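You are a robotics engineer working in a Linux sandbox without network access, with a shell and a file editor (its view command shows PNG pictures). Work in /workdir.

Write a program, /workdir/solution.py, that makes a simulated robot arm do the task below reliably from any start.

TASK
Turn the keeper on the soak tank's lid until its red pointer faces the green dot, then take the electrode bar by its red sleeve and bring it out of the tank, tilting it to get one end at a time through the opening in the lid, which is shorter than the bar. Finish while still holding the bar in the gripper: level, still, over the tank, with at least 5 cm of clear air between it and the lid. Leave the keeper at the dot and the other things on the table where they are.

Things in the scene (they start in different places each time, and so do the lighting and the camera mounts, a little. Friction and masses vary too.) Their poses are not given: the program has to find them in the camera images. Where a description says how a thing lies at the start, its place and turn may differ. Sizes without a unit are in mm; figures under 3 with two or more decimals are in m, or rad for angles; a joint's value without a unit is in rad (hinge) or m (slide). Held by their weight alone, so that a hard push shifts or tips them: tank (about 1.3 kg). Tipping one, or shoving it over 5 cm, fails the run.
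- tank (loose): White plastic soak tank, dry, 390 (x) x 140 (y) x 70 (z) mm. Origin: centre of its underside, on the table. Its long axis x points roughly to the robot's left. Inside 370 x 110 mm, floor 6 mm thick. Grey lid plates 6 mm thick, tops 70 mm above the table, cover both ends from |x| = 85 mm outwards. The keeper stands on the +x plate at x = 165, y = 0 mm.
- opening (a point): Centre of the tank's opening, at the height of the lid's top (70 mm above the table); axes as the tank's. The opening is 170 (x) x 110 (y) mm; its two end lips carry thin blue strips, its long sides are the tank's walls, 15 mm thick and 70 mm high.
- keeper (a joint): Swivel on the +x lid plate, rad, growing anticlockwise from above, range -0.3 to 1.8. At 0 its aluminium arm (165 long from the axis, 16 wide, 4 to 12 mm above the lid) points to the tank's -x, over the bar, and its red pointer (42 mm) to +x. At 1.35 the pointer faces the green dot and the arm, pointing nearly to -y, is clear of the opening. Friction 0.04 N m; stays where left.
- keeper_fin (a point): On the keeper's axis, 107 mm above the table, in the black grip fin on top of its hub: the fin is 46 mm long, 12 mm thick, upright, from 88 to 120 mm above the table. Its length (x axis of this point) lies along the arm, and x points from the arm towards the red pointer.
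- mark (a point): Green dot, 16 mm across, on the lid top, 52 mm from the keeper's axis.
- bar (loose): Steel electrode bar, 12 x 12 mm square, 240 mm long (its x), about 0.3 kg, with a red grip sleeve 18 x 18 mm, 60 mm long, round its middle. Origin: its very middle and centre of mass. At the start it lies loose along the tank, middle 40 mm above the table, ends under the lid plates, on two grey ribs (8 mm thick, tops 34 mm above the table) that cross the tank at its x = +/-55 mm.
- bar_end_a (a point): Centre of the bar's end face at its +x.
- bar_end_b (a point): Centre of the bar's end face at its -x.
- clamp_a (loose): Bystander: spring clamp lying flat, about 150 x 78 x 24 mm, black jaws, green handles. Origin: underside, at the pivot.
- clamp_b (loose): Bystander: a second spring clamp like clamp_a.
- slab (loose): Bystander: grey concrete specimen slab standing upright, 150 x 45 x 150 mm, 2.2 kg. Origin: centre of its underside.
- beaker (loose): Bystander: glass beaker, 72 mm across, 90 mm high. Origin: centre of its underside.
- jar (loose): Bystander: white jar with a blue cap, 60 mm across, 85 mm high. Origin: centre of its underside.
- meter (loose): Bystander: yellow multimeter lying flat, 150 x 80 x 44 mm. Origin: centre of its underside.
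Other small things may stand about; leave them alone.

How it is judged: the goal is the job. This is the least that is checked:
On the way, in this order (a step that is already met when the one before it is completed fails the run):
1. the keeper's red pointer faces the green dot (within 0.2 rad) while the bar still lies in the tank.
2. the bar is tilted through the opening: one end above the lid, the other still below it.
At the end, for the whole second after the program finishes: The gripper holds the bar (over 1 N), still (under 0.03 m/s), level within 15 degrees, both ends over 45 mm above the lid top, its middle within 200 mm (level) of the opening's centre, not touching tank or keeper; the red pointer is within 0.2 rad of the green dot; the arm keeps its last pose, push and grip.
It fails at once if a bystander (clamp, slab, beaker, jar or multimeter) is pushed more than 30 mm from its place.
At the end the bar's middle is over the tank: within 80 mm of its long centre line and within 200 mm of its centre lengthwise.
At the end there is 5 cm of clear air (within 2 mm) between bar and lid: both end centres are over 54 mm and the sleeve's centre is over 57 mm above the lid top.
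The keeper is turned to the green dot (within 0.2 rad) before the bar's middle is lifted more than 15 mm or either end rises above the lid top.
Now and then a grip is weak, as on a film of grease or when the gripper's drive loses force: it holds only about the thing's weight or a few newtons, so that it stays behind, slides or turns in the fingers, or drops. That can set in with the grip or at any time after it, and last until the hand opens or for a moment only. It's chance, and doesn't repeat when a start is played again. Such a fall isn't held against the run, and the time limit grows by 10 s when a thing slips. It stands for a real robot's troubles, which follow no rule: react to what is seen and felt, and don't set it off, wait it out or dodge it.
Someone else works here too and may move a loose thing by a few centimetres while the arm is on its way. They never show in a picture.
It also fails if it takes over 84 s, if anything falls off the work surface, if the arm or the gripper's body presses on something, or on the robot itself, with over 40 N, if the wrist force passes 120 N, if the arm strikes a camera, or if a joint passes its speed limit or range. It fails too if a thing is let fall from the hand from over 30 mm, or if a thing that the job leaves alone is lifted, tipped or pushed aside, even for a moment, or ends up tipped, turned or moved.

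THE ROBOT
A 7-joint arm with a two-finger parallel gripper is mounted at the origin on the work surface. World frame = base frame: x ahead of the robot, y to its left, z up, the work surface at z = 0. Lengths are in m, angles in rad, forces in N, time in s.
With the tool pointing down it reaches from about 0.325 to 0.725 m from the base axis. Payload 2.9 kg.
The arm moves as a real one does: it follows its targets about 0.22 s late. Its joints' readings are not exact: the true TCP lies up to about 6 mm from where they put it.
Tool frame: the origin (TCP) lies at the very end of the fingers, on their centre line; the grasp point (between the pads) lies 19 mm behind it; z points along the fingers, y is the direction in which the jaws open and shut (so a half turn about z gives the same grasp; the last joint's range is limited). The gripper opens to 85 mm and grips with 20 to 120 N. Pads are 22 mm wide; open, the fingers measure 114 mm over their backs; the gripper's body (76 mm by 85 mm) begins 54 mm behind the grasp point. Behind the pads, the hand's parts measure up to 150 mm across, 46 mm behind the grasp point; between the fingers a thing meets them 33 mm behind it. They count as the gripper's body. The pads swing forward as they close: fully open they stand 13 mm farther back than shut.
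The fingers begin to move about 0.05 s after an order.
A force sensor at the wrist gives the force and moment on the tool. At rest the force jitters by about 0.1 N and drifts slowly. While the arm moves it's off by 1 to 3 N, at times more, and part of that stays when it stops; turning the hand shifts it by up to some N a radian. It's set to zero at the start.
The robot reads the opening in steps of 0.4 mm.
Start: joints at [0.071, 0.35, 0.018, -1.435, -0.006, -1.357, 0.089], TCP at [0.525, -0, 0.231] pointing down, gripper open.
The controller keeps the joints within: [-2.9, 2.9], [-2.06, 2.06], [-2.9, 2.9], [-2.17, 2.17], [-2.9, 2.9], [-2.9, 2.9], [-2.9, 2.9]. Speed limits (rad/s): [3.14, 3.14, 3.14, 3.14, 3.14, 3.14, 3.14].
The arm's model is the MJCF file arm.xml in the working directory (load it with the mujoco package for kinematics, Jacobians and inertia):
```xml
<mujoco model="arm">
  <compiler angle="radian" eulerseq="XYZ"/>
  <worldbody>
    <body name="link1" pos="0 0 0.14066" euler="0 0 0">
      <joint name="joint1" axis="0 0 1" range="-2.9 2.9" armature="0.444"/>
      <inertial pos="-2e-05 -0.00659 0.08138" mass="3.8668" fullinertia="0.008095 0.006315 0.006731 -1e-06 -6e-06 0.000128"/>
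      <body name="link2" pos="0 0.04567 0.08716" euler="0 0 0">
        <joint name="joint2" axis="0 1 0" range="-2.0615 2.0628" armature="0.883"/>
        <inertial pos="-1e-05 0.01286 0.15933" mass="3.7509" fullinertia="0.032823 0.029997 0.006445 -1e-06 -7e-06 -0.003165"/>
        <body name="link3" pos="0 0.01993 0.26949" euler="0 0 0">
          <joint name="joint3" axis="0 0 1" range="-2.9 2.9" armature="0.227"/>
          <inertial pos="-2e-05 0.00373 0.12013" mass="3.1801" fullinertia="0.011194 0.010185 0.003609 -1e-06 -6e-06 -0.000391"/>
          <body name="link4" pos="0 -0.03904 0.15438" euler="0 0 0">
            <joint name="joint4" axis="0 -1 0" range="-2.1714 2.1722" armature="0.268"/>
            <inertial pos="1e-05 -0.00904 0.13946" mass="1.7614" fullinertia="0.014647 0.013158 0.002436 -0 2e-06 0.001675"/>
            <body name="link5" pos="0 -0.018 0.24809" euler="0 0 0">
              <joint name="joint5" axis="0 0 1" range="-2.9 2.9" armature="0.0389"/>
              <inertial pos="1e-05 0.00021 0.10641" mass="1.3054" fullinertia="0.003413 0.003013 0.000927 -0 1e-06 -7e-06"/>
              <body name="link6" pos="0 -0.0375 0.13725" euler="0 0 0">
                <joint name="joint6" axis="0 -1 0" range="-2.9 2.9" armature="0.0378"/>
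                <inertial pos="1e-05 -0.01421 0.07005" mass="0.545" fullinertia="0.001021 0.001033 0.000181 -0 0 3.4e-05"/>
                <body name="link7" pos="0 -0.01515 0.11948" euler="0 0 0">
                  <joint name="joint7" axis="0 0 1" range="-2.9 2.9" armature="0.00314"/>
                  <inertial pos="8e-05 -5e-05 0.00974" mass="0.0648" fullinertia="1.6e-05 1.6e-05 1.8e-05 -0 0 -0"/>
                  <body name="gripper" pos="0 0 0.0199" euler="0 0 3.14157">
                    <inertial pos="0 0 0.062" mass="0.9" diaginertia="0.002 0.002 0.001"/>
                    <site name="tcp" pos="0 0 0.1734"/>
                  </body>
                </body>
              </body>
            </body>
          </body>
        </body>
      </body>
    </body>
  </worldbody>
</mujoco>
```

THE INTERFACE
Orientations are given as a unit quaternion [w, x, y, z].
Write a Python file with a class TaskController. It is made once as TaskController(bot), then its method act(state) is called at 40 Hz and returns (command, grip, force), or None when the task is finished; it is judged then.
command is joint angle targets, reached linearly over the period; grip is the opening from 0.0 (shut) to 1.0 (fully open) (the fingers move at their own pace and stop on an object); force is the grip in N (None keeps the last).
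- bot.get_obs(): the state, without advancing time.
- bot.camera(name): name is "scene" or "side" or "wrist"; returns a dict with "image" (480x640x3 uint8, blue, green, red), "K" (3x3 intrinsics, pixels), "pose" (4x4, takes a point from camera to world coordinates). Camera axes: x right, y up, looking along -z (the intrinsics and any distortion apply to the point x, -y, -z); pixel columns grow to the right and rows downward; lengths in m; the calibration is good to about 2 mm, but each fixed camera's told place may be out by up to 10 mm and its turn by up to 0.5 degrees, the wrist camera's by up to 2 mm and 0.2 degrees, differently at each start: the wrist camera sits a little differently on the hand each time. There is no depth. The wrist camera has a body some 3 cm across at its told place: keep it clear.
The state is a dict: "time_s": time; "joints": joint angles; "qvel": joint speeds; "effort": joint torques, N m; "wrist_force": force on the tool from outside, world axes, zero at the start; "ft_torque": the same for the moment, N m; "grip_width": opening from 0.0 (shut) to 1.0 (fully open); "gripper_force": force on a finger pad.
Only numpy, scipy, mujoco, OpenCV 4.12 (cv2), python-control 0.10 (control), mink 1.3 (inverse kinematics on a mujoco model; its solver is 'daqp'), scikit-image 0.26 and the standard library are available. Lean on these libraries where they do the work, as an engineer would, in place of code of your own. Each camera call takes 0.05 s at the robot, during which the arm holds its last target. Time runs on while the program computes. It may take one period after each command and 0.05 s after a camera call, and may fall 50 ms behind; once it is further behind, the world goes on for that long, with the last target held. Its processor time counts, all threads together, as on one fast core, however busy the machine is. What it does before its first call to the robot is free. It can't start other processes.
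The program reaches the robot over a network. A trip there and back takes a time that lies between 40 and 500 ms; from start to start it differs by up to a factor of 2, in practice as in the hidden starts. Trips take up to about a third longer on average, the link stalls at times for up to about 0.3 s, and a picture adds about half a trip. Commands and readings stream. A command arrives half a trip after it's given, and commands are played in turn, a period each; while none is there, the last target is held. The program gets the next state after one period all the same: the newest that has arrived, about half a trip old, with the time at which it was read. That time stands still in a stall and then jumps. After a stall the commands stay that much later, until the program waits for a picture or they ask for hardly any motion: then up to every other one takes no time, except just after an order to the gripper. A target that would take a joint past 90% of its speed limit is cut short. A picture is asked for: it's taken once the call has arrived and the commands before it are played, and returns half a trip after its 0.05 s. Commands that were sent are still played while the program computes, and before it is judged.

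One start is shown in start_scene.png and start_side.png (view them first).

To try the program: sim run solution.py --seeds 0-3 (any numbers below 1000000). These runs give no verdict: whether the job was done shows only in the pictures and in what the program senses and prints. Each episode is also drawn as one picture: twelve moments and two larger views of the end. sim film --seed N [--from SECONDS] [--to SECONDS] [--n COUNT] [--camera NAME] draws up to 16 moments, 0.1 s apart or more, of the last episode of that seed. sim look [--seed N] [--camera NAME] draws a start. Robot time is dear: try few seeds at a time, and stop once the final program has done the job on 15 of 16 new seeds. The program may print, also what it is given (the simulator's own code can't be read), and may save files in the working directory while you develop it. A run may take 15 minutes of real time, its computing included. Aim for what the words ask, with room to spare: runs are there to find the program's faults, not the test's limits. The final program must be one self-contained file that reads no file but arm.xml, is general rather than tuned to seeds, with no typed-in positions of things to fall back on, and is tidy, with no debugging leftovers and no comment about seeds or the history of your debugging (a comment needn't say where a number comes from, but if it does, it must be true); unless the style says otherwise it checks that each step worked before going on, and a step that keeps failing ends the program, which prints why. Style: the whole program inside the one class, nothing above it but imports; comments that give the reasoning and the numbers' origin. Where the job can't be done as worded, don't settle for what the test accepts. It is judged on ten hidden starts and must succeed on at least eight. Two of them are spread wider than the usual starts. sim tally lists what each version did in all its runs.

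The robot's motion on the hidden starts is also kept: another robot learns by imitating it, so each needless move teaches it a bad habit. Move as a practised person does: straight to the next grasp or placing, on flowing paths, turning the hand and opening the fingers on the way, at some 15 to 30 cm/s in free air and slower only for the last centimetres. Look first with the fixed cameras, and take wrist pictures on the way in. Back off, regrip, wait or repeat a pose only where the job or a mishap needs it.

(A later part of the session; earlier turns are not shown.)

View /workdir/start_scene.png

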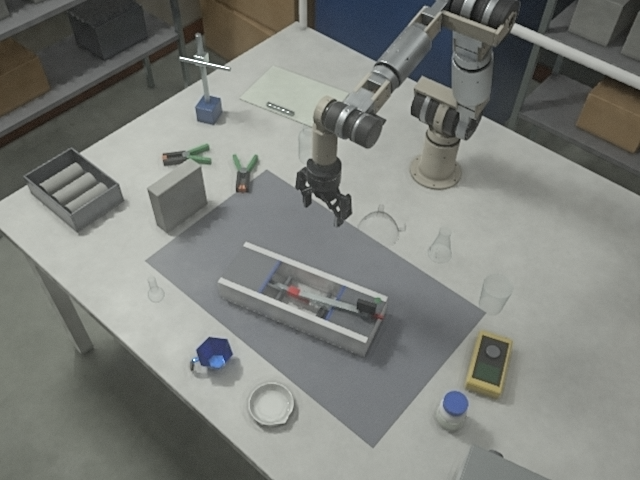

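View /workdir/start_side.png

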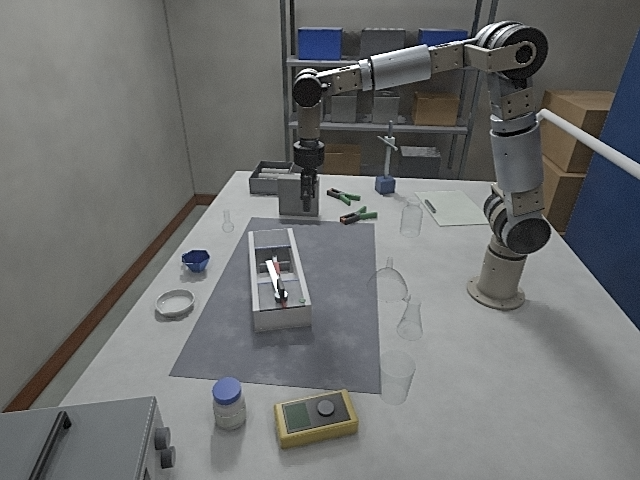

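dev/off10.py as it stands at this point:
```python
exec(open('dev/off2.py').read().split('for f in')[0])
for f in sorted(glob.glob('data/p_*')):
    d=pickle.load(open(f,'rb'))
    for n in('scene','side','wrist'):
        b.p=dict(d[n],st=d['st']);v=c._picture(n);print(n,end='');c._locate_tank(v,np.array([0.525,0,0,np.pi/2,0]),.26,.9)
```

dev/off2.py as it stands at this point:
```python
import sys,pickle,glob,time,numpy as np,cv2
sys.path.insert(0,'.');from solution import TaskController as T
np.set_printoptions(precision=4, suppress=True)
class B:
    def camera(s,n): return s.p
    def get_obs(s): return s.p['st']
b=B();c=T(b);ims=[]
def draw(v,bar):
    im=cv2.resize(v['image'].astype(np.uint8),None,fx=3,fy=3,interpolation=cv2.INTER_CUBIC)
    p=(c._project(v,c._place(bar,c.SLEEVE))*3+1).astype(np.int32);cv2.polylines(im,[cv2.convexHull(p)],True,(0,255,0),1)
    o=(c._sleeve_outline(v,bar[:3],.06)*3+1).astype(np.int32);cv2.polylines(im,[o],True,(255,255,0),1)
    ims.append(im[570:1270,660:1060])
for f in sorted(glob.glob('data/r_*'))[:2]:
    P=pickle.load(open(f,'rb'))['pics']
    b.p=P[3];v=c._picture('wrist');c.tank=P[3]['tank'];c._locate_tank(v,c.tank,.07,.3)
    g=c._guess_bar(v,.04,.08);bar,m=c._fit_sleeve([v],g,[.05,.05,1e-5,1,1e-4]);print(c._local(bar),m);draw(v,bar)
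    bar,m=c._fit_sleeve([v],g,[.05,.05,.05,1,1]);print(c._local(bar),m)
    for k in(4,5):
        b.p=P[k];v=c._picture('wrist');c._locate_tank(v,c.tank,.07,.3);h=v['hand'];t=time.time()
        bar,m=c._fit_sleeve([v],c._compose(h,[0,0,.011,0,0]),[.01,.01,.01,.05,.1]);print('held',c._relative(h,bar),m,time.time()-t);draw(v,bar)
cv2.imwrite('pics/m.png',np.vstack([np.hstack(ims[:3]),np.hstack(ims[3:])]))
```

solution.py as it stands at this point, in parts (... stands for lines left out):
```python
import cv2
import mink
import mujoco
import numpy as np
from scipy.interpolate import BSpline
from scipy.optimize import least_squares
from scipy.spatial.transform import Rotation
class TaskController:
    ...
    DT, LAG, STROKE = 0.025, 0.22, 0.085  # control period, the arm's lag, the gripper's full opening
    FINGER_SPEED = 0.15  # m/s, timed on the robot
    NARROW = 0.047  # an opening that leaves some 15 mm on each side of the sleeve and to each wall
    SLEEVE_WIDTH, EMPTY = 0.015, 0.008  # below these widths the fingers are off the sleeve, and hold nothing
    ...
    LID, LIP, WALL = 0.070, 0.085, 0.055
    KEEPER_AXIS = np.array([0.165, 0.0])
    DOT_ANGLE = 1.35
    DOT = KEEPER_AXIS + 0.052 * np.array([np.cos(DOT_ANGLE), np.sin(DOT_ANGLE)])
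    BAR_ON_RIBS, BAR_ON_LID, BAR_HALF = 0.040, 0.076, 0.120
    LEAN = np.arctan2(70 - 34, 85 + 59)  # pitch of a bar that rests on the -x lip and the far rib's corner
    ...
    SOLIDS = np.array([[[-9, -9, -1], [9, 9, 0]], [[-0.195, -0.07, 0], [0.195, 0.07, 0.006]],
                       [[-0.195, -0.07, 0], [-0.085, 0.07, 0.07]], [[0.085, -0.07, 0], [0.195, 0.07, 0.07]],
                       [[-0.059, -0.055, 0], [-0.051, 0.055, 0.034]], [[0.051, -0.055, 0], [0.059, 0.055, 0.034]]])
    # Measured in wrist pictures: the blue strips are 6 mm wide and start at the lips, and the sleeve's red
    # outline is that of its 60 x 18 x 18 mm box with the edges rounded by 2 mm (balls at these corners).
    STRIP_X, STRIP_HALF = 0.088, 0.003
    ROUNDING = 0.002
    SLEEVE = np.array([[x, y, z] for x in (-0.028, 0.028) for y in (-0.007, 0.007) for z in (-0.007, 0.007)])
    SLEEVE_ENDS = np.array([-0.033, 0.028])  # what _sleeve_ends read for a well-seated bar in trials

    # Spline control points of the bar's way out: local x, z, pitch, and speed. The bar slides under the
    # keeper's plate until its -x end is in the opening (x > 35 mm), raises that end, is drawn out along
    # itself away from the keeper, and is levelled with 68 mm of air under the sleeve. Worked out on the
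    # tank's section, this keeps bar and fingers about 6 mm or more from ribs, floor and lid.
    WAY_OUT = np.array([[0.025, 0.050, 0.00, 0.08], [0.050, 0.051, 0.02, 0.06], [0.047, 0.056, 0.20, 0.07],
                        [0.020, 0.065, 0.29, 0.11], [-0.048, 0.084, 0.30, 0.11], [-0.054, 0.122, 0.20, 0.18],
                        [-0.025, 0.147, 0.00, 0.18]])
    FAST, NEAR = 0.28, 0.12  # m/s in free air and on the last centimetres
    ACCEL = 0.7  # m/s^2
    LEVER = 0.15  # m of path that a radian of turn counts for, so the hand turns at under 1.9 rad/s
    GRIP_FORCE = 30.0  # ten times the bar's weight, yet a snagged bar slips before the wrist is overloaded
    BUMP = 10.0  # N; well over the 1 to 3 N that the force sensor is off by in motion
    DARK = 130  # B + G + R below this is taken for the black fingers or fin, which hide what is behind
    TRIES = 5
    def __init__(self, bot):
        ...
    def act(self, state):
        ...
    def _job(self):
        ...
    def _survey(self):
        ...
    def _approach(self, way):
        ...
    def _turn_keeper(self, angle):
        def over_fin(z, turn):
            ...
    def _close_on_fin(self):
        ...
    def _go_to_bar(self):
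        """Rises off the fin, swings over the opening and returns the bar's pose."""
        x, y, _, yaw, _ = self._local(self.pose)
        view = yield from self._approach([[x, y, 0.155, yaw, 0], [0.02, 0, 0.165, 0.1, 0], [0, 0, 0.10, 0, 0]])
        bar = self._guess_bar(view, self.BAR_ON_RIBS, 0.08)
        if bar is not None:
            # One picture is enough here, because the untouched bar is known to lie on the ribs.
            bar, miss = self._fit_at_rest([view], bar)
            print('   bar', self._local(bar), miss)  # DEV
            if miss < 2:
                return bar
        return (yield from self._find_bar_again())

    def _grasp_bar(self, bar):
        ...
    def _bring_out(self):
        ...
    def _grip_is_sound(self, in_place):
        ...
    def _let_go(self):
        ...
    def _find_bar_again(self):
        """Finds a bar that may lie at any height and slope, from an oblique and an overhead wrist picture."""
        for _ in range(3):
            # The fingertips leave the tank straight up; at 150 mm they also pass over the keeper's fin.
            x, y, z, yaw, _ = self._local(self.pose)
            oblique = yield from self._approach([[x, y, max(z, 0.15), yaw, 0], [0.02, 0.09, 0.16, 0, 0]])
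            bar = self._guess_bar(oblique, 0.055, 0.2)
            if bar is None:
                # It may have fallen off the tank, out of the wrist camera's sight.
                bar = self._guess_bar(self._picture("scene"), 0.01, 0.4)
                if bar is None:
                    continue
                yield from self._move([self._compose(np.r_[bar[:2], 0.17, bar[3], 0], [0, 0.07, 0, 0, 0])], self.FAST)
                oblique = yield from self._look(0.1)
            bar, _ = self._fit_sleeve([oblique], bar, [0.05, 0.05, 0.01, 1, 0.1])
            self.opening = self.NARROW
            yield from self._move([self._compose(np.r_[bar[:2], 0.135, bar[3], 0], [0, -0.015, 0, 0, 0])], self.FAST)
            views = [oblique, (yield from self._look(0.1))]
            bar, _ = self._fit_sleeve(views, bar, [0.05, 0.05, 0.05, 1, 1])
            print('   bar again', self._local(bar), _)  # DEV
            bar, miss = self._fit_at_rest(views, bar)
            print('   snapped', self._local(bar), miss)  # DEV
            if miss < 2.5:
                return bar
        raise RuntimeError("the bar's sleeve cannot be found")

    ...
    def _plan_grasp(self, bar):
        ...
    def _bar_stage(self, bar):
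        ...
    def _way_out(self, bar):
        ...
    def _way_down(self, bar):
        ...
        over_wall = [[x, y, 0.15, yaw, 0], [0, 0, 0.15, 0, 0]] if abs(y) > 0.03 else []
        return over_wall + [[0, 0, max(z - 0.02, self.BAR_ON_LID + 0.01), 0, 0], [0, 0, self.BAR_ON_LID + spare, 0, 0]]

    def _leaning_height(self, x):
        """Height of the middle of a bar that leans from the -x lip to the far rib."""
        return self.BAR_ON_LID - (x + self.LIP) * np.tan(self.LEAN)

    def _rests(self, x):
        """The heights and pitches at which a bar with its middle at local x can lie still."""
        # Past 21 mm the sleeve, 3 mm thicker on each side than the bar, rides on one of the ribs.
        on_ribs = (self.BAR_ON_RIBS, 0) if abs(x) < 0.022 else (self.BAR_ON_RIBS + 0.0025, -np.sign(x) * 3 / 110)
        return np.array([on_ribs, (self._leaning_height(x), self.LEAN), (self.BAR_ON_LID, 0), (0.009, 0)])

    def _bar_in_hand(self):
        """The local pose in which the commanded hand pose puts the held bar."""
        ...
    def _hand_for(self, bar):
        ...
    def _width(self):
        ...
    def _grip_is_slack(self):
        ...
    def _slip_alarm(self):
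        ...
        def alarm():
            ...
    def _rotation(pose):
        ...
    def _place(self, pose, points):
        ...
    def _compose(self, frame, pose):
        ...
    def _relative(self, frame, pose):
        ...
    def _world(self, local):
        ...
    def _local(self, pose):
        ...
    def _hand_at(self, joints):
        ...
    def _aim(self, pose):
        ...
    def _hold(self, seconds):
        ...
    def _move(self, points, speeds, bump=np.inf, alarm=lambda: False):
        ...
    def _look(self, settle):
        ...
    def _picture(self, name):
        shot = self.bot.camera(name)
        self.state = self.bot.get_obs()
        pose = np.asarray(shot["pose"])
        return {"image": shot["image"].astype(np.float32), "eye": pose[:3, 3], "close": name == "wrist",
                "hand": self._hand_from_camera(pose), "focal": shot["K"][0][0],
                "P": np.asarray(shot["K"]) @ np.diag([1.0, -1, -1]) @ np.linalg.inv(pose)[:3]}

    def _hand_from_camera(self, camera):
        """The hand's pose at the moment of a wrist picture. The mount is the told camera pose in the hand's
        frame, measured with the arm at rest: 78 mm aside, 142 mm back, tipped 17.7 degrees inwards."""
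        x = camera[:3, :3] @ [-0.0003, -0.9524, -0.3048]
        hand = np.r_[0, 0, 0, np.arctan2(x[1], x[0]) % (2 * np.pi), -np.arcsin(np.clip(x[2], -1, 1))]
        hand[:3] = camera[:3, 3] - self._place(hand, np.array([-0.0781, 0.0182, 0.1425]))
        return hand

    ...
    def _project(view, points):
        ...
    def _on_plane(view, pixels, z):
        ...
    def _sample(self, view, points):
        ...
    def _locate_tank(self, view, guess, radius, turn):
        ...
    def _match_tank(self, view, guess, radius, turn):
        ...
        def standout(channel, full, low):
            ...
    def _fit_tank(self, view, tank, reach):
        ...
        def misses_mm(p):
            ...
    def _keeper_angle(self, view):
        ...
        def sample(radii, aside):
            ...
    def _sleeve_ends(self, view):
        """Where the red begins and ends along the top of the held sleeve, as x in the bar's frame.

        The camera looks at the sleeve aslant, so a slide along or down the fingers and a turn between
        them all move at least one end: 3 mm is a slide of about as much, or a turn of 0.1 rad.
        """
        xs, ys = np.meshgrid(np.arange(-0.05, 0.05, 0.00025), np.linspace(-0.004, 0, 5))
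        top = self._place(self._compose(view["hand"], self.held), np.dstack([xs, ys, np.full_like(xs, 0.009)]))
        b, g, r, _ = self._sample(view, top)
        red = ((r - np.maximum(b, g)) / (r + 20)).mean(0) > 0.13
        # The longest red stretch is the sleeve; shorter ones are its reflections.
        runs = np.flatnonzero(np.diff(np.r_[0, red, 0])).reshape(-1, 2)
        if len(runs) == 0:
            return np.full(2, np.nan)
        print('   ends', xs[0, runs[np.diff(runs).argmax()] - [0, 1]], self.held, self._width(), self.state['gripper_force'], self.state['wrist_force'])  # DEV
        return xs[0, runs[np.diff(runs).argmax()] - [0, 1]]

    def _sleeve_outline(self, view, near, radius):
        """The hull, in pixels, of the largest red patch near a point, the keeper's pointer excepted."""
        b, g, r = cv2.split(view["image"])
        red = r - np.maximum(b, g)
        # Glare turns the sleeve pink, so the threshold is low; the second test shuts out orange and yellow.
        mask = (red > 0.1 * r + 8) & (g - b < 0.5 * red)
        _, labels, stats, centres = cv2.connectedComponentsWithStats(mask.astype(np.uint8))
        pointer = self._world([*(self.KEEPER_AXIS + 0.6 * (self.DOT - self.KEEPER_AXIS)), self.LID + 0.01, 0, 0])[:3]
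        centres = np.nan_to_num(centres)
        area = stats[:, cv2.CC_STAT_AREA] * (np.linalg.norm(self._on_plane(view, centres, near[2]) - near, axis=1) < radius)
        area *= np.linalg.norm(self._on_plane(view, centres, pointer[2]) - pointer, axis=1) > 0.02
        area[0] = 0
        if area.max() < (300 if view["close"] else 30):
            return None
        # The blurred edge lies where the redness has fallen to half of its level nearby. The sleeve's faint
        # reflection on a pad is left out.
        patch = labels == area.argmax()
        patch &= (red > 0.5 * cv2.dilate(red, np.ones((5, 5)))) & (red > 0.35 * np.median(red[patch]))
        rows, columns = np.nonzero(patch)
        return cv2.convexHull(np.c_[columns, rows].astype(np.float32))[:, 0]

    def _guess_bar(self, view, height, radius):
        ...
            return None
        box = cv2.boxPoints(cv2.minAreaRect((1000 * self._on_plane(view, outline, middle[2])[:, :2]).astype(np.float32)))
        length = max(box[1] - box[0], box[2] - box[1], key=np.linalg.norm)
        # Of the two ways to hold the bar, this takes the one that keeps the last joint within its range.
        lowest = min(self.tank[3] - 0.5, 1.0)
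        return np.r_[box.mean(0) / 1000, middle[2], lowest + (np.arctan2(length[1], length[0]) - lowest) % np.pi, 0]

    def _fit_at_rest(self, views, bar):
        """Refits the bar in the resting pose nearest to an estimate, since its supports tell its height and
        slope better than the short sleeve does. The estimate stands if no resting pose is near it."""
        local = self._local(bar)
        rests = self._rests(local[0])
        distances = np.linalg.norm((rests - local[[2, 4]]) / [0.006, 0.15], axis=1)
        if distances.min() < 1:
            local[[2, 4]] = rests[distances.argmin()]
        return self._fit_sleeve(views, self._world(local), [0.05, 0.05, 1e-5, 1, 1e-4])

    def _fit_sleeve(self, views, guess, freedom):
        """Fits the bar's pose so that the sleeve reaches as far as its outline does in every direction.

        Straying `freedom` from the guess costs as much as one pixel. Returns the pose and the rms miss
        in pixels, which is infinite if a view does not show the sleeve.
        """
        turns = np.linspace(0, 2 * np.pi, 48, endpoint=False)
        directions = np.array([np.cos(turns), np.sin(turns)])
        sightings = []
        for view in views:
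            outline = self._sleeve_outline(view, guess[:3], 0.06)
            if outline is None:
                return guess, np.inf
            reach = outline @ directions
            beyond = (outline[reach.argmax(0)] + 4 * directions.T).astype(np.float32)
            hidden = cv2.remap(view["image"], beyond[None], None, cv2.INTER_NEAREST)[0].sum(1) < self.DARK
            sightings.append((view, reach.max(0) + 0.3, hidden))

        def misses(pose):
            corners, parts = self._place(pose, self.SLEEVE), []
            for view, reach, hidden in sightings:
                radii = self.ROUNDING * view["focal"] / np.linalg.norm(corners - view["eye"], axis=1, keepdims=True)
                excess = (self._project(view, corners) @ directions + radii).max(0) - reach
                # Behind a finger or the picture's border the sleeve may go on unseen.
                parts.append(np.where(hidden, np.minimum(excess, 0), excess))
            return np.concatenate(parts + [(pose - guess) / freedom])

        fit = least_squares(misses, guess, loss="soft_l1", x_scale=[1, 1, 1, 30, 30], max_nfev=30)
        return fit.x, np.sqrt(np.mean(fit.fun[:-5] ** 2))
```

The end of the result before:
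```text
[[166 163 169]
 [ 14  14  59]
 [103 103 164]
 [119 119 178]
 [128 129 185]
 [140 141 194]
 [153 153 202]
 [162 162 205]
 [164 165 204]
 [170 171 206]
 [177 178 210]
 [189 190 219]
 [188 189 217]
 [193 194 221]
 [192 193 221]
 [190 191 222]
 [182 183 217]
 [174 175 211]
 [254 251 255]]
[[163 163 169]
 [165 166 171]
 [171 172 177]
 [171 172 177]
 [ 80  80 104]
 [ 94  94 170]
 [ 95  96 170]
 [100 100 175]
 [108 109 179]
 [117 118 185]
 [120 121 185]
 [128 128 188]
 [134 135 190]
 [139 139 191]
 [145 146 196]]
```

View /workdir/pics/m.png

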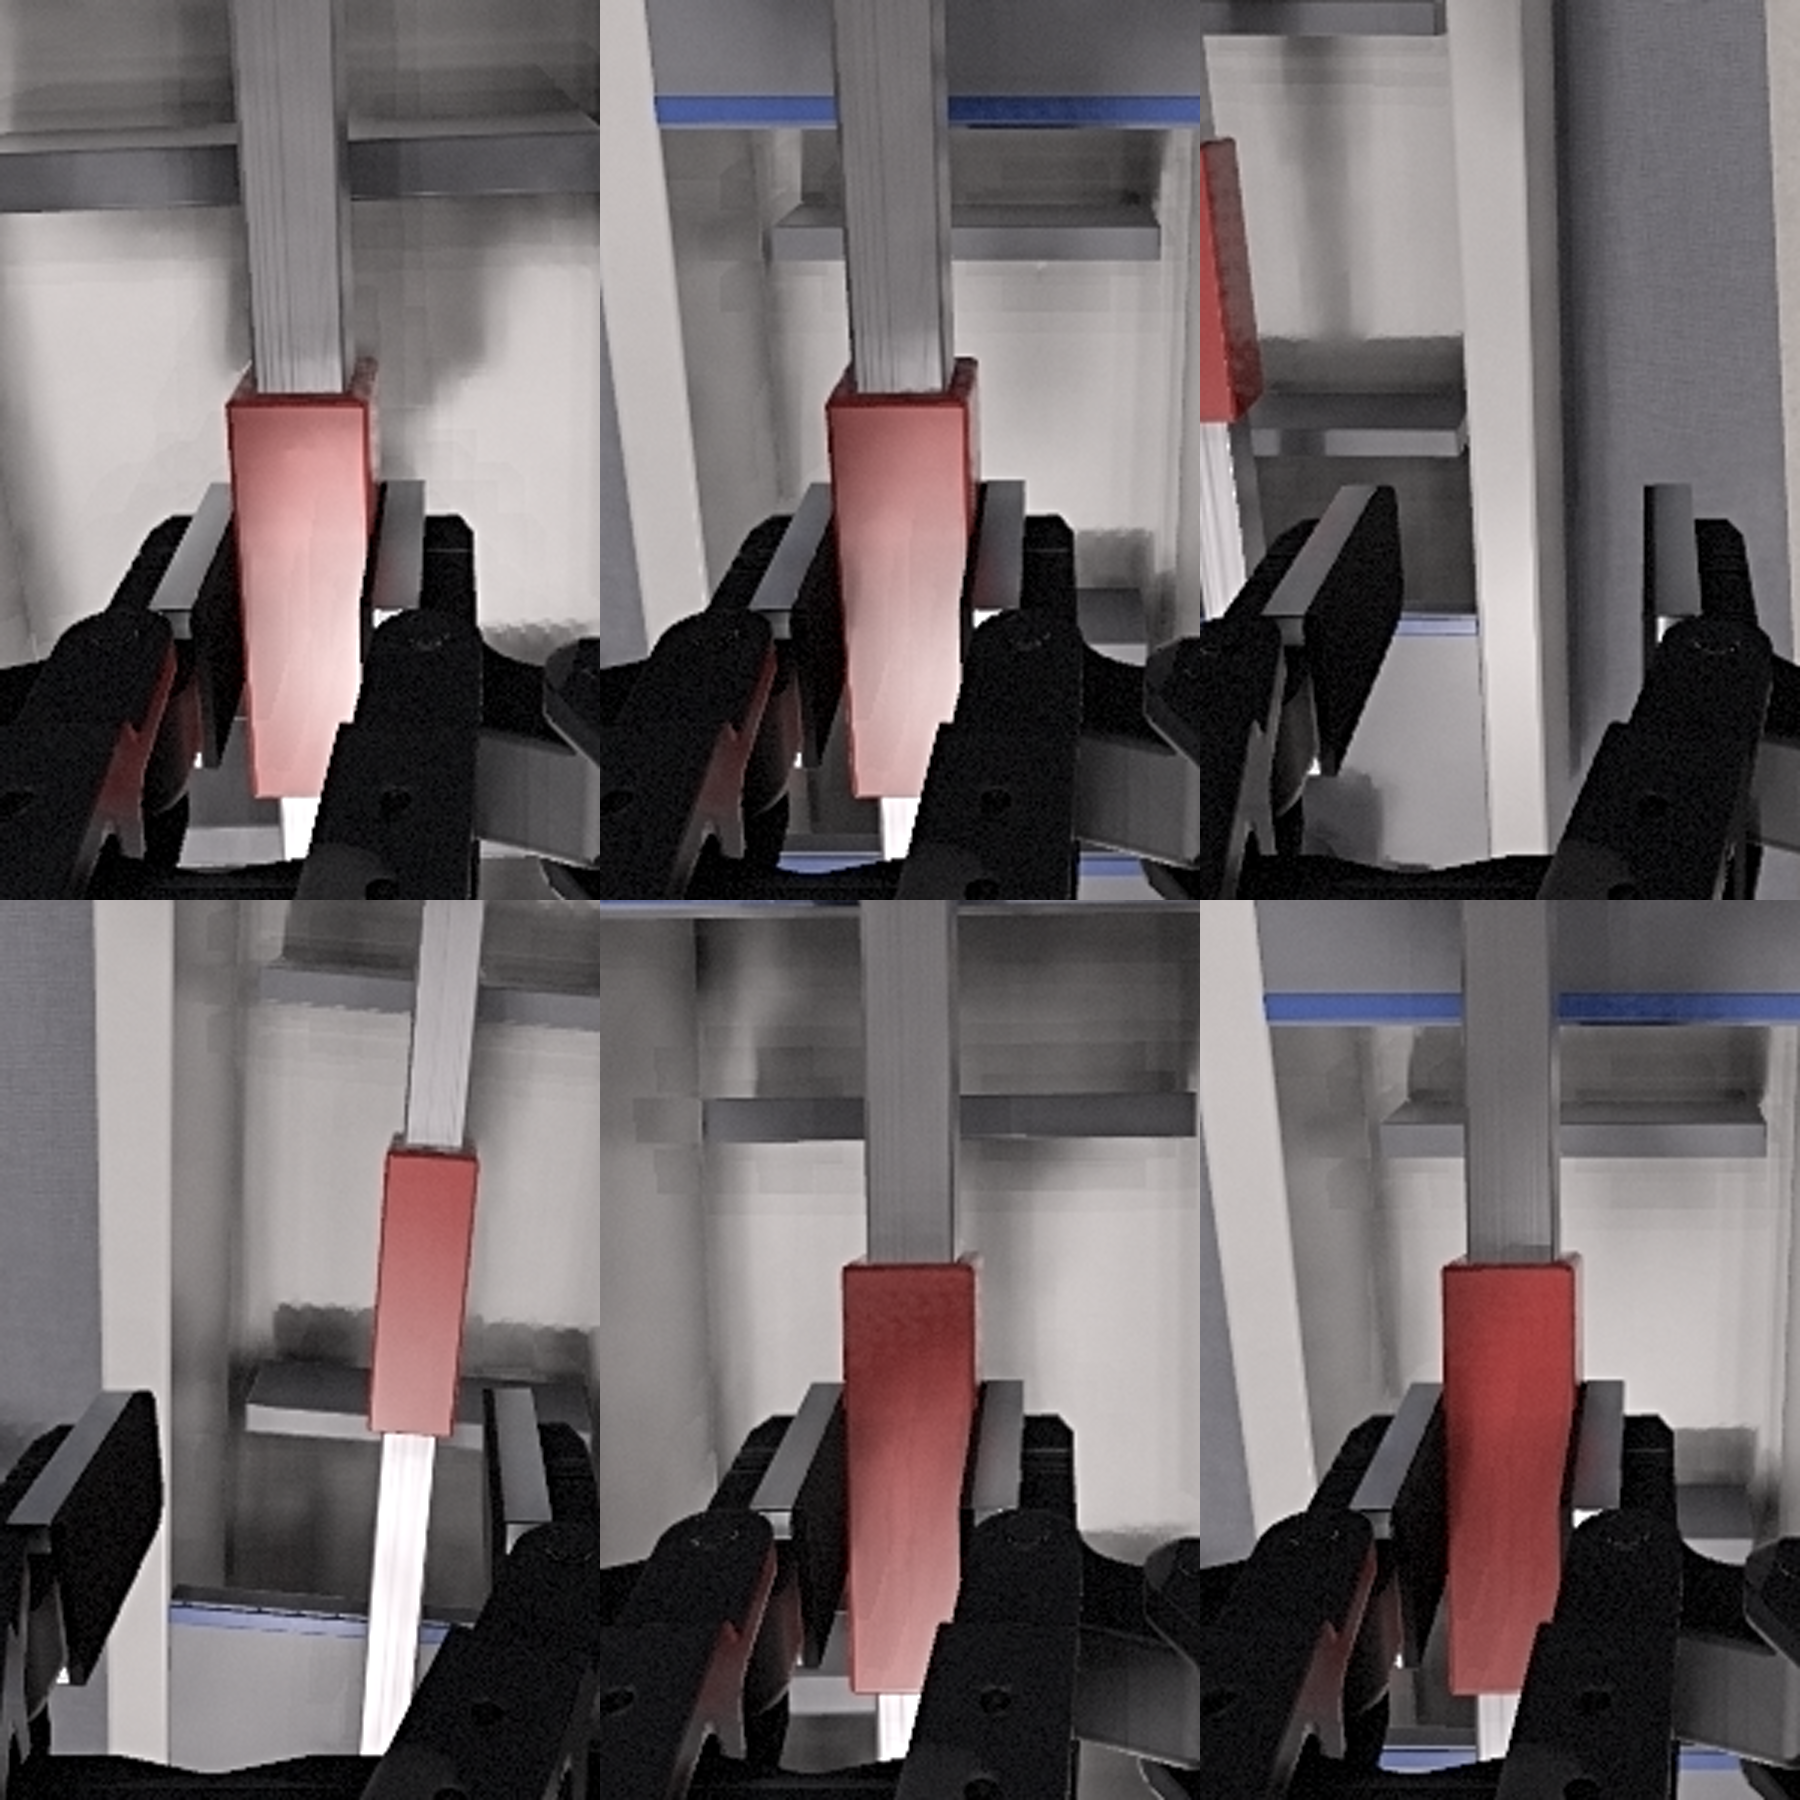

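```bash
cd /workdir; python - <<'E'
s=open('solution.py').read()
def rep(a,b):
    global s
    assert s.count(a)==1,a
    s=s.replace(a,b)
rep("np.linspace(-0.004, 0, 5))","np.linspace(-0.007, 0, 8))")
a=s.index("        red = ((r - np.maximum(b, g)) / (r + 20))"); b=s.index("        runs = np.flat")
s=s[:a]+'''        # Glare can whiten the middle of the face, so the redder half of the lines decides.
        red = np.sort(r - np.maximum(b, g) - 0.03 * r, axis=0)[4:].mean(0) > 12
        # The longest red stretch is the sleeve; shorter ones are its reflections.
'''+s[b:]
rep("mask = (red > 0.1 * r + 8)","mask = (red > 0.04 * r + 12)")
a=s.index("        # The blurred edge lies"); b=s.index("        return cv2.convexHull")
s=s[:a]+'''        # The blurred edge lies where the redness has fallen to half of its level nearby.
        rows, columns = np.nonzero((labels == area.argmax()) & (red > 0.5 * cv2.dilate(red, np.ones((5, 5)))))
'''+s[b:]
open('solution.py','w').write(s)
E
cat > dev/off11.py <<'E'
exec(open('dev/off2.py').read().split('for f in')[0])
import io,contextlib
def V(P,k):
    b.p=P[k];c.tank=P[min(k+1,len(P)-1)]['tank'];return c._picture(P[k]['name'])
def draw(v,bar):
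    o=c._sleeve_outline(v,bar[:3],.06);x,y=o.mean(0).astype(int)
    im=cv2.resize(v['image'].astype(np.uint8),None,fx=3,fy=3,interpolation=cv2.INTER_CUBIC)
    cv2.polylines(im,[(o*3+1).astype(np.int32)],True,(255,255,0),1);ims.append(im[3*y-210:3*y+210,3*x-120:3*x+120])
for f in sorted(glob.glob('data/r_*')):
    P=pickle.load(open(f,'rb'))['pics'];E=[]
    for k in range(3,len(P)):
        v=V(P,k);l=c._local(P[k]['cmd'])
        if abs(l[2]-.1)<.004 and abs(l[0])<.01 and c._width()>.03:
            g=c._guess_bar(v,.04,.08);bar,m=c._fit_sleeve([v],g,[.05,.05,1e-5,1,1e-4]);E.append('hover %.2f'%m)
        if abs(l[1]-.09)<.004:
            g=c._guess_bar(v,.055,.2);g,_=c._fit_sleeve([v],g,[0.05, 0.05, 0.01, 1, 0.1]);vs=[v,V(P,k+1)]
            bar,m=c._fit_sleeve(vs,g,[.05,.05,.05,1,1]);lo=c._local(bar);r=[]
            for z,p in c._rests(lo[0]): r.append(c._fit_sleeve(vs,c._world([lo[0],lo[1],z,lo[3],p]),[.05,.05,1e-5,1,1e-4])[1])
            print('    ',lo,round(m,2),np.round(r,2));draw(vs[0],bar);draw(vs[1],bar)
        if .015<c._width()<.02:
            c.held=np.array([0,0,.011,0,0])
            with contextlib.redirect_stdout(io.StringIO()): E.append(str((c._sleeve_ends(v)*1000).round(1)))
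    print(f[-10:],*E)
while len(ims)%8: ims.append(ims[0]*0)
cv2.imwrite('pics/m.png',np.vstack([np.hstack(ims[i:i+8]) for i in range(0,len(ims),8)]))
E
python dev/off11.py
```

View /workdir/pics/m.png

```text
597421.pkl hover 0.76 [-36.   26.5] [-36.   26.5]
597489.pkl hover 0.53 [-35.   27.3] [-36.2  25.8]
096137.pkl hover 1.05 [-34.5  27.8] [-34.2  28. ]
096161.pkl hover 0.87 [-33.5  29. ] [-33.7  29.3]
096275.pkl hover 0.82 [-34.5  28. ] [-34.7  28.3]
096914.pkl hover 0.67 [-34.  29.] [-33.7  29.3]
147597.pkl hover 0.21 [-34.7  28.3] [-34.5  28.3]
     [-0.0067 -0.0002  0.076  -0.0001 -0.033 ] 0.91 [ 9.14  6.55  0.94 14.97]
148610.pkl hover 0.82 [-34.5  28. ] [-35.5  26.3] [-33.5  28.8] [-33.2  28.8]
     [ 0.0043  0.0036  0.0392  0.0671 -0.0923] 0.8 [0.86 2.78 9.22 5.87]
375678.pkl hover 0.61 [-33.5  29.5] [-33.2  29.5]
     [ 0.0193  0.0035  0.041   0.0007 -0.05  ] 0.79 [0.86 1.93 8.63 6.23]
     [ 0.0173 -0.003   0.04    0.0159 -0.0737] 0.92 [0.96 2.25 9.25 6.56]
456059.pkl hover 0.74 [-34.7  27.5] [-36.2  21. ] [-34.2  26.8] [-32.2  28.3] [-32.   29.5]
     [0.0246 0.0112 0.0463 0.0545 0.1918] 1.11 [1.7  1.23 8.4  6.67]
     [ 0.0244 -0.0024  0.0464  0.105   0.2136] 1.17 [2.03 1.28 9.37 7.48]
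     [ 0.025  -0.0032  0.0462  0.0507  0.2148] 1.16 [1.86 1.29 9.19 7.21]
549545.pkl hover 0.76 [-33.7  28.5] [-33.5  27.8] [-35.   27.8] [-32.   31.8] [-32.   31.8]
     [ 0.0241 -0.0011  0.0483  0.0101  0.207 ] 0.78 [1.79 0.83 8.59 7.63]
845279.pkl hover 0.35 [-35.5  28.3] [-33.7  30.8] [-33.7  30.8]
214304.pkl hover 0.99 [-34.5  27.8] [-34.7  28. ]
     [-0.0009 -0.0018  0.0772  0.007   0.0033] 1.18 [11.05  7.96  1.23 17.87]
247563.pkl hover 0.98 [-35.2  23.3] [-33.2  28. ] [-33.   27.8] [-36.5  27.3] [-36.7  27.8]
249456.pkl hover 0.69 [-34.   29.5] [-34.   29.5]
249702.pkl hover 0.84 [-35.5  27.8] [-35.7  28. ]
252730.pkl hover 0.49 [-35.   28.5] [-35.   28.8]
```

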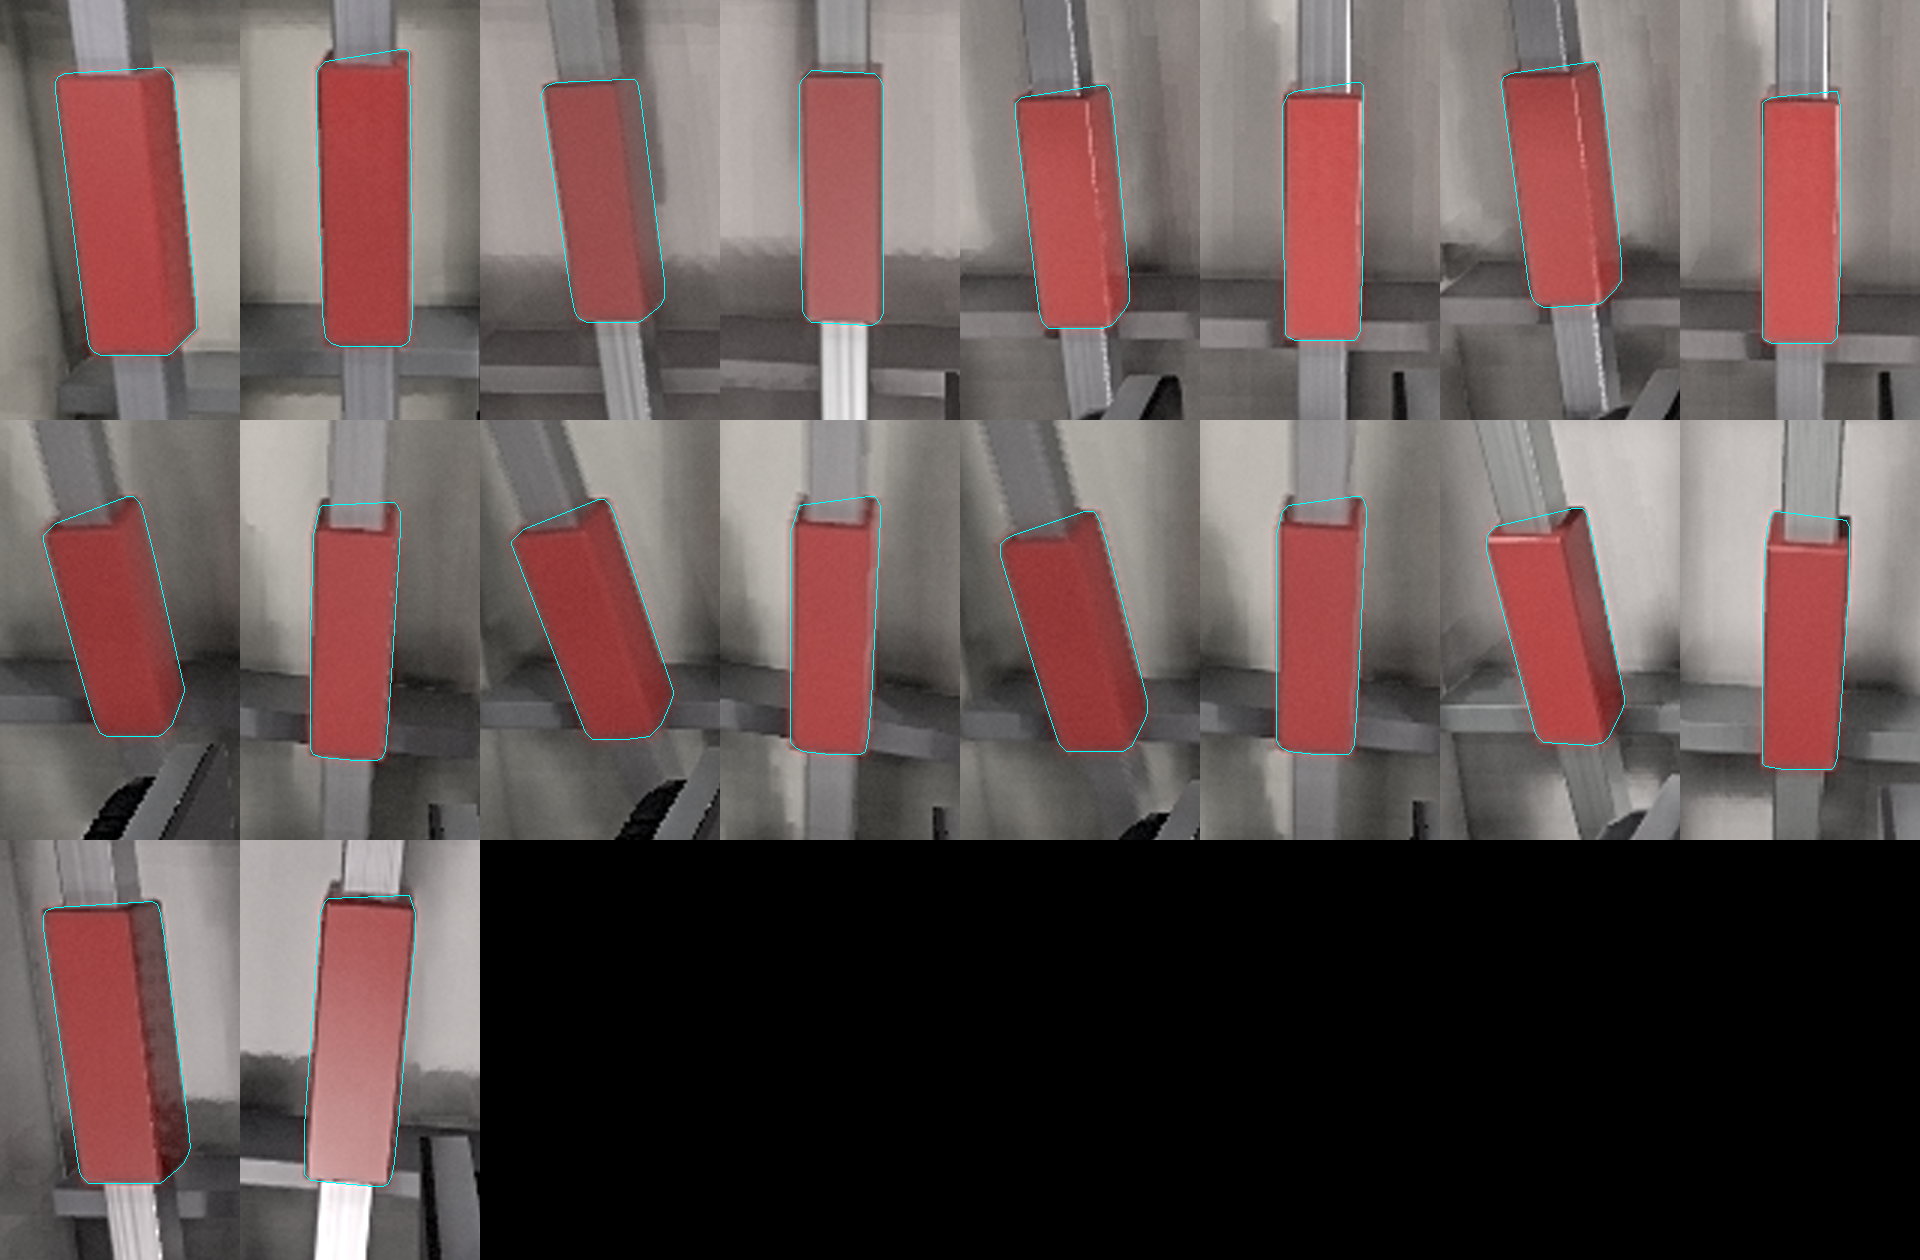

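```bash
cd /workdir; python - <<'E'
s=open('solution.py').read()
def rep(a,b):
    global s
    assert s.count(a)==1,a
    s=s.replace(a,b)
a=s.index("    def _fit_at_rest"); b=s.index("    def _fit_sleeve(")
s=s[:a]+'''    def _fit_at_rest(self, views, bar, rest):
        """Refits the bar's place and yaw, with its local height and pitch held at those of `rest`."""
        local = self._local(bar)
        local[[2, 4]] = rest
        return self._fit_sleeve(views, self._world(local), [0.05, 0.05, 1e-5, 1, 1e-4])

'''+s[b:]
rep("bar, miss = self._fit_at_rest([view], bar)","bar, miss = self._fit_at_rest([view], bar, self._rests(bar)[0])")
a=s.index("            bar, _ = self._fit_sleeve(views, bar"); b=s.index("            print('   snapped'")
s=s[:a]+'''            bar, miss = self._fit_sleeve(views, bar, [0.05, 0.05, 0.05, 1, 1])
            print('   bar again', self._local(bar), miss)  # DEV
            # The short sleeve shows the slope only to about 0.1 rad. The bar's supports tell it better, so
            # a known resting pose is preferred if it fits the pictures nearly as well.
            resting = min((self._fit_at_rest(views, bar, rest) for rest in self._rests(bar)), key=lambda fit: fit[1])
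            if resting[1] < miss + 1:
                bar, miss = resting
'''+s[b:]
rep('''    def _rests(self, x):
        """The heights and pitches at which a bar with its middle at local x can lie still."""
''','''    def _rests(self, bar):
        """Local heights and pitches at which a bar in this place can lie: on the ribs, leaning, on the lid,
        on the table."""
        x = self._local(bar)[0]
''')
rep("[-0.033, 0.028])","[-0.0345, 0.0285])")
a=s.index("        pose = np.asarray(shot"); b=s.index("    def _hand_from_camera")
s=s[:a]+'''        pose, image = np.asarray(shot["pose"]), shot["image"].astype(np.float32)
        # Most of the scene is grey or white, so its median tint is the light's and is divided out.
        sparse = image[::8, ::8].reshape(-1, 3) + 1
        image /= np.median(sparse / sparse.mean(1, keepdims=True), axis=0)
        return {"image": image, "eye": pose[:3, 3], "focal": shot["K"][0][0], "close": name == "wrist",
                "hand": self._hand_from_camera(pose) if name == "wrist" else None,
                "P": np.asarray(shot["K"]) @ np.diag([1.0, -1, -1]) @ np.linalg.inv(pose)[:3]}

'''+s[b:]
open('solution.py','w').write(s)
E
sed -i 's/c._rests(lo\[0\])/c._rests(bar)/' dev/off11.py; python dev/off11.py
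source dev/mk.sh; mk E 'p[0]<-.02 and p[2]>.133' 16 22; mk B 'p[0]<.1 and p[4]>.12' 16 22; mk K 'p[0]>.1 and p[3]>.5' 999 30
cat solution.py dev/tail.py > dev/inj_M.py; cat >> dev/inj_M.py <<'E'
    def _approach(s,way):
        if not hasattr(s,'na'): s.na=0
        s.na+=1
        if s.na<=2: s.tank=s.tank+([.025,-.025,0,.1,0] if s.na==1 else [-.03,.02,0,-.1,0]); print('INJECT shift')
        return (yield from super()._approach(way))
E
for x in E:13 B:14 K:15 M:16; do (sim run dev/inj_${x%:*}.py --seeds ${x#*:} | grep -v -e 'tank \[.*True' -e 'pic ' -e printed -e '^1 run' > dev/l_${x%:*}.txt) ; done; cat dev/l_[EBKM].txt
```

```text
597421.pkl hover 0.72 [-35.7  26.5] [-36.   26.3]
597489.pkl hover 0.56 [-34.5  27. ] [-36.   25.8]
096137.pkl hover 1.04 [-34.2  27.8] [-34.2  28. ]
096161.pkl hover 0.92 [-33.2  29. ] [-33.5  29. ]
096275.pkl hover 0.82 [-34.2  28. ] [-34.7  28.3]
096914.pkl hover 1.03 [-33.2  29. ] [-33.2  29. ]
147597.pkl hover 0.21 [-34.5  28.3] [-34.7  28.3]
     [-0.0067 -0.0002  0.076   0.     -0.0334] 0.91 [ 9.15  6.56  0.94 14.98]
148610.pkl hover 0.82 [-34.5  28. ] [-35.5  26.3] [-33.5  28.8] [-33.5  28.8]
     [ 0.0043  0.0035  0.0394  0.0617 -0.0761] 0.64 [0.71 2.73 9.16 5.84]
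375678.pkl hover 0.77 [-32.7  29.3] [-33.   29.5]
     [ 0.0196  0.0032  0.0405  0.0017 -0.041 ] 0.84 [0.85 1.89 8.79 6.11]
     [ 0.0178 -0.0033  0.039   0.0215 -0.0877] 1.16 [1.21 2.45 9.61 6.28]
456059.pkl hover 1.27 [-34.   27.5] [-36.   20.8] [-33.7  26.5] [-31.2  28. ] [-31.7  29.5]
     [0.0247 0.0112 0.0462 0.0534 0.1917] 1.06 [1.67 1.18 8.41 6.65]
     [ 0.0244 -0.0024  0.0463  0.1058  0.2155] 1.18 [2.05 1.3  9.41 7.46]
     [ 0.025  -0.0032  0.0461  0.0501  0.2175] 1.15 [1.87 1.28 9.23 7.18]
549545.pkl hover 0.76 [-33.7  28.5] [-33.5  27.8] [-34.7  27.8] [-32.   31.8] [-32.   31.8]
     [ 0.024  -0.001   0.0483  0.01    0.2111] 0.76 [1.8  0.8  8.61 7.62]
845279.pkl hover 0.53 [-35.2  28.3] [-33.5  30.8] [-33.5  30.8]
214304.pkl hover 1.00 [-34.2  28. ] [-35.  28.]
     [-0.0008 -0.0018  0.0773  0.006   0.0105] 1.14 [10.99  7.95  1.21 17.82]
247563.pkl hover 0.84 [-35.  23.] [-33.   27.8] [-33.   27.8] [-36.5  27. ] [-36.5  27.8]
249456.pkl hover 0.76 [-33.7  29.3] [-34.   29.5]
249702.pkl hover 0.93 [-35.2  27.8] [-35.5  28. ]
252730.pkl hover 0.50 [-34.7  28.5] [-34.7  28.8]
seed 14: ran (25.84 s, 0.22 s of it while the program computed)
  peaks (forces smoothed over 0.04 s; joint_speed as a share of its limit): {'wrist_N': 5.93, 'joint_speed': 0.47}
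    data/r_1799218480515753.pkl
       keeper 0.03000000000000036 2.1641657 0.68098384
       keeper 0.02000000000000035 2.0069532 0.3913086
       keeper 1.3400000000000016 1.8888888 0.54304945
       bar [ 0.0026  0.0008  0.04    0.0273 -0.    ] 0.22709934848210575
       ends [-0.0345  0.029 ] [-0.0007  0.      0.0105 -0.      0.0009] 0.017215983606557378 34.23843562602997 [-0.2096  0.1823 -3.1089]
    INJECT 12.8333 [ 0.0475 -0.      0.0435  0.      0.1242]
       ALARM 13.4 [-0.84   -0.1392 -0.8416] 0.019675409836065576 0.0 [ 0.0477 -0.0009  0.0458  0.0008  0.073 ]
       ends [0.0283 0.0463] [-0.0007  0.      0.0105 -0.      0.0009] 0.0 0.0 [-0.3555  0.1186 -0.0347]
    The bar is not in the hand.
       bar again [ 0.0463 -0.0013  0.0412  0.0146 -0.121 ] 0.6583135711199161
       snapped [ 0.0461 -0.0012  0.0425  0.0018 -0.0273] 0.7753694241715909
       tank [ 0.6648 -0.0285 -0.0052  1.6279  0.    ] False
       ends [-0.0347  0.0293] [ 0.0097  0.      0.0103 -0.     -0.0003] 0.017215983606557378 34.01202857494354 [ 0.1679  0.3889 -3.4797]
       ends [-0.0357  0.0295] [ 0.0097  0.      0.0103 -0.     -0.0003] 0.017215983606557378 33.97769808769226 [-0.4987 -0.043  -3.4898]
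    Done: the bar is out, level and firmly held.
seed 14 drawn, picture: /workdir/pics/film_28_14.png
seed 13: ran (25.15 s, 0.15 s of it while the program computed)
  peaks (forces smoothed over 0.04 s; joint_speed as a share of its limit): {'wrist_N': 4.1, 'joint_speed': 0.43}
    data/r_1799218425599220.pkl
       keeper 0.1800000000000005 2.34793 0.89052826
       keeper 0.1800000000000005 1.9530982 0.6030783
       keeper 1.3400000000000016 2.0006719 0.51743096
       bar [-0.0059  0.0089  0.04   -0.0542 -0.    ] 0.34899694240201184
       ends [-0.0332  0.029 ] [-0.0004  0.      0.0106  0.      0.0011] 0.017215983606557378 32.29947566986084 [ 1.2995  0.5352 -3.0366]
    INJECT 14.0 [-0.028   0.      0.1336  0.      0.0207]
    The bar is not in the hand.
       bar again [ 0.0246  0.0064  0.048  -0.0522  0.24  ] 1.0381401705412814
       snapped [ 0.0244  0.0065  0.0486 -0.0526  0.245 ] 1.0444477925786457
       ends [-0.0337  0.0293] [0.004  0.     0.0115 0.     0.0001] 0.017215983606557378 34.24587607383728 [ 1.1602  1.273  -3.0302]
       ends [-0.034  0.029] [0.004  0.     0.0115 0.     0.0001] 0.017215983606557378 34.24739420413971 [ 1.0508  0.5928 -3.3522]
    Done: the bar is out, level and firmly held.
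seed 13 drawn, picture: /workdir/pics/film_27_13.png
seed 15: ran (19.9 s, 0.08 s of it while the program computed)
  peaks (forces smoothed over 0.04 s; joint_speed as a share of its limit): {'wrist_N': 9.1, 'joint_speed': 0.54}
    data/r_1799218541145490.pkl
       keeper 3.3306690738754696e-16 1.9826232 0.69519854
       keeper 3.3306690738754696e-16 2.001265 0.4425077
    INJECT 4.7667 [0.165  0.     0.097  0.5086 0.    ]
       keeper 0.720000000000001 2.007338 0.5536002
    The keeper is not at the dot yet; gripping it again.
       keeper 1.3200000000000016 2.0 0.4728386
       bar [ 0.0016 -0.0072  0.04   -0.013  -0.    ] 0.4201430315130453
       ends [-0.0335  0.03  ] [-0.      0.      0.0106  0.      0.0001] 0.017215983606557378 33.52628231048584 [ 0.4767 -0.9972 -2.1803]
       ends [-0.0337  0.03  ] [-0.      0.      0.0106  0.      0.0001] 0.017215983606557378 33.5224574804306 [ 0.5879 -1.1767 -2.6398]
    Done: the bar is out, level and firmly held.
seed 15 drawn, picture: /workdir/pics/film_29_15.png
seed 16: ran (18.87 s, 0.12 s of it while the program computed)
  peaks (forces smoothed over 0.04 s; joint_speed as a share of its limit): {'wrist_N': 6.17, 'joint_speed': 0.56}
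    data/r_1799218589554281.pkl
       keeper -0.1399999999999998 2.3732946 0.549365
    INJECT shift
       keeper -0.12999999999999978 1.9627413 0.52564293
       keeper 1.3400000000000016 1.9036572 0.5182436
    INJECT shift
       bar [ 0.002  -0.0098  0.04    0.0429 -0.    ] 0.7228867971401742
       ends [-0.0332  0.0305] [-0.0001  0.      0.0106 -0.      0.0002] 0.017215983606557378 32.88267910480499 [-1.3445  0.8604 -3.4567]
       ends [-0.0335  0.0308] [-0.0001  0.      0.0106 -0.      0.0002] 0.017215983606557378 32.87402629852295 [-1.0062  0.5498 -3.3046]
    Done: the bar is out, level and firmly held.
seed 16 drawn, picture: /workdir/pics/film_30_16.png
```

```bash
cd /workdir; cat > dev/sweep.py <<'E'
import sys,numpy as np,itertools
sys.path.insert(0,'.');from solution import TaskController as T
np.set_printoptions(precision=3,suppress=True)
c=T(None);q0=np.array([0.0677,0.3547,0.0222,-1.4348,-0.001,-1.3578,0.0905]);c.state={'wrist_force':np.zeros(3),'joints':q0};n=0
for x,y,dy in itertools.product((.40,.55,.68,.72),(-.25,0,.15,.22),(-.65,0,.65)):
    c.config.update(q0);c.elbow_task.set_target_from_configuration(c.config);c.pose=c._hand_at(q0);c.tank=np.array([x,y,-.004,np.pi/2+dy,0]);c.held=np.array([0,0,.011,0,0])
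    a=-.2;k=.165;W=lambda L:[c._world(p) for p in L];Q=[q0];E=[]
    w,s=c._way_out(np.array([0,0,.05,0,0]))
    try:
        for pts,sp in((W([[k,0,.185,a,0],[k,0,.135,a,0]]),.28),(W([[k,0,.097,a,0]]),.12),(W([[k,0,.097,1.35,0]]),.2),(W([[k,0,.155,1.35,0],[.02,0,.165,.1,0],[0,0,.1,0,0]]),.28),(W([[0,0,.039,0,0]]),.2),([c._hand_for(b) for b in w],s)):
            for _ in c._move(pts,sp): Q.append(c.config.q.copy());e=c.hand_task.compute_error(c.config);E.append([np.linalg.norm(e[:3]),np.linalg.norm(e[3:])])
        r=''
    except RuntimeError as e: r='UNREACH'
    Q=np.array(Q);v=abs(np.diff(Q,axis=0)).max()*40;E=np.max(E,0);n+=1
    if r or v>2.4 or E[0]>.001 or E[1]>.01 or abs(Q[:,2]).max()>.1: print(x,y,dy,'r_keeper %.3f'%np.hypot(*c._world([k,0,0,0,0])[:2]),r,'v %.2f'%v,E,'j3 %.2f j7 %.2f'%(abs(Q[:,2]).max(),Q[:,6].max()))
print(n)
E
python dev/sweep.py
```

```text
0.4 -0.25 0.65 r_keeper 0.323  v 2.74 [0.001 0.003] j3 0.55 j7 0.88
0.4 0 0.65 r_keeper 0.328  v 2.10 [0.001 0.003] j3 0.68 j7 1.66
0.4 0.15 -0.65 r_keeper 0.574  v 3.03 [0.    0.001] j3 0.39 j7 2.84
0.4 0.22 -0.65 r_keeper 0.611  v 3.67 [0.    0.002] j3 0.61 j7 2.84
0.55 0.15 -0.65 r_keeper 0.708  v 1.86 [0.    0.001] j3 0.15 j7 2.84
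0.55 0.22 -0.65 r_keeper 0.739  v 3.51 [0.    0.003] j3 0.52 j7 2.84
0.68 -0.25 -0.65 r_keeper 0.789 UNREACH v 7.74 [0.009 0.006] j3 0.03 j7 2.29
0.68 0 -0.65 r_keeper 0.791 UNREACH v 7.68 [0.008 0.008] j3 0.03 j7 2.56
0.68 0.15 -0.65 r_keeper 0.829 UNREACH v 4.35 [0.009 0.005] j3 0.02 j7 2.40
0.68 0.22 -0.65 r_keeper 0.855 UNREACH v 8.79 [0.006 0.004] j3 0.03 j7 2.30
0.68 0.22 0 r_keeper 0.781  v 2.68 [0.001 0.001] j3 0.02 j7 2.35
0.72 -0.25 -0.65 r_keeper 0.828 UNREACH v 4.13 [0.005 0.003] j3 0.02 j7 1.90
0.72 -0.25 0.65 r_keeper 0.631  v 2.95 [0.002 0.001] j3 0.03 j7 1.01
0.72 0 -0.65 r_keeper 0.830 UNREACH v 6.48 [0.009 0.005] j3 0.03 j7 2.20
0.72 0.15 -0.65 r_keeper 0.867 UNREACH v 5.21 [0.004 0.003] j3 0.02 j7 2.10
0.72 0.15 0 r_keeper 0.786 UNREACH v 4.88 [0.005 0.004] j3 0.03 j7 2.22
0.72 0.22 -0.65 r_keeper 0.892 UNREACH v 4.64 [0.009 0.005] j3 0.02 j7 2.08
0.72 0.22 0 r_keeper 0.816 UNREACH v 10.85 [0.009 0.006] j3 0.03 j7 2.11
48
```

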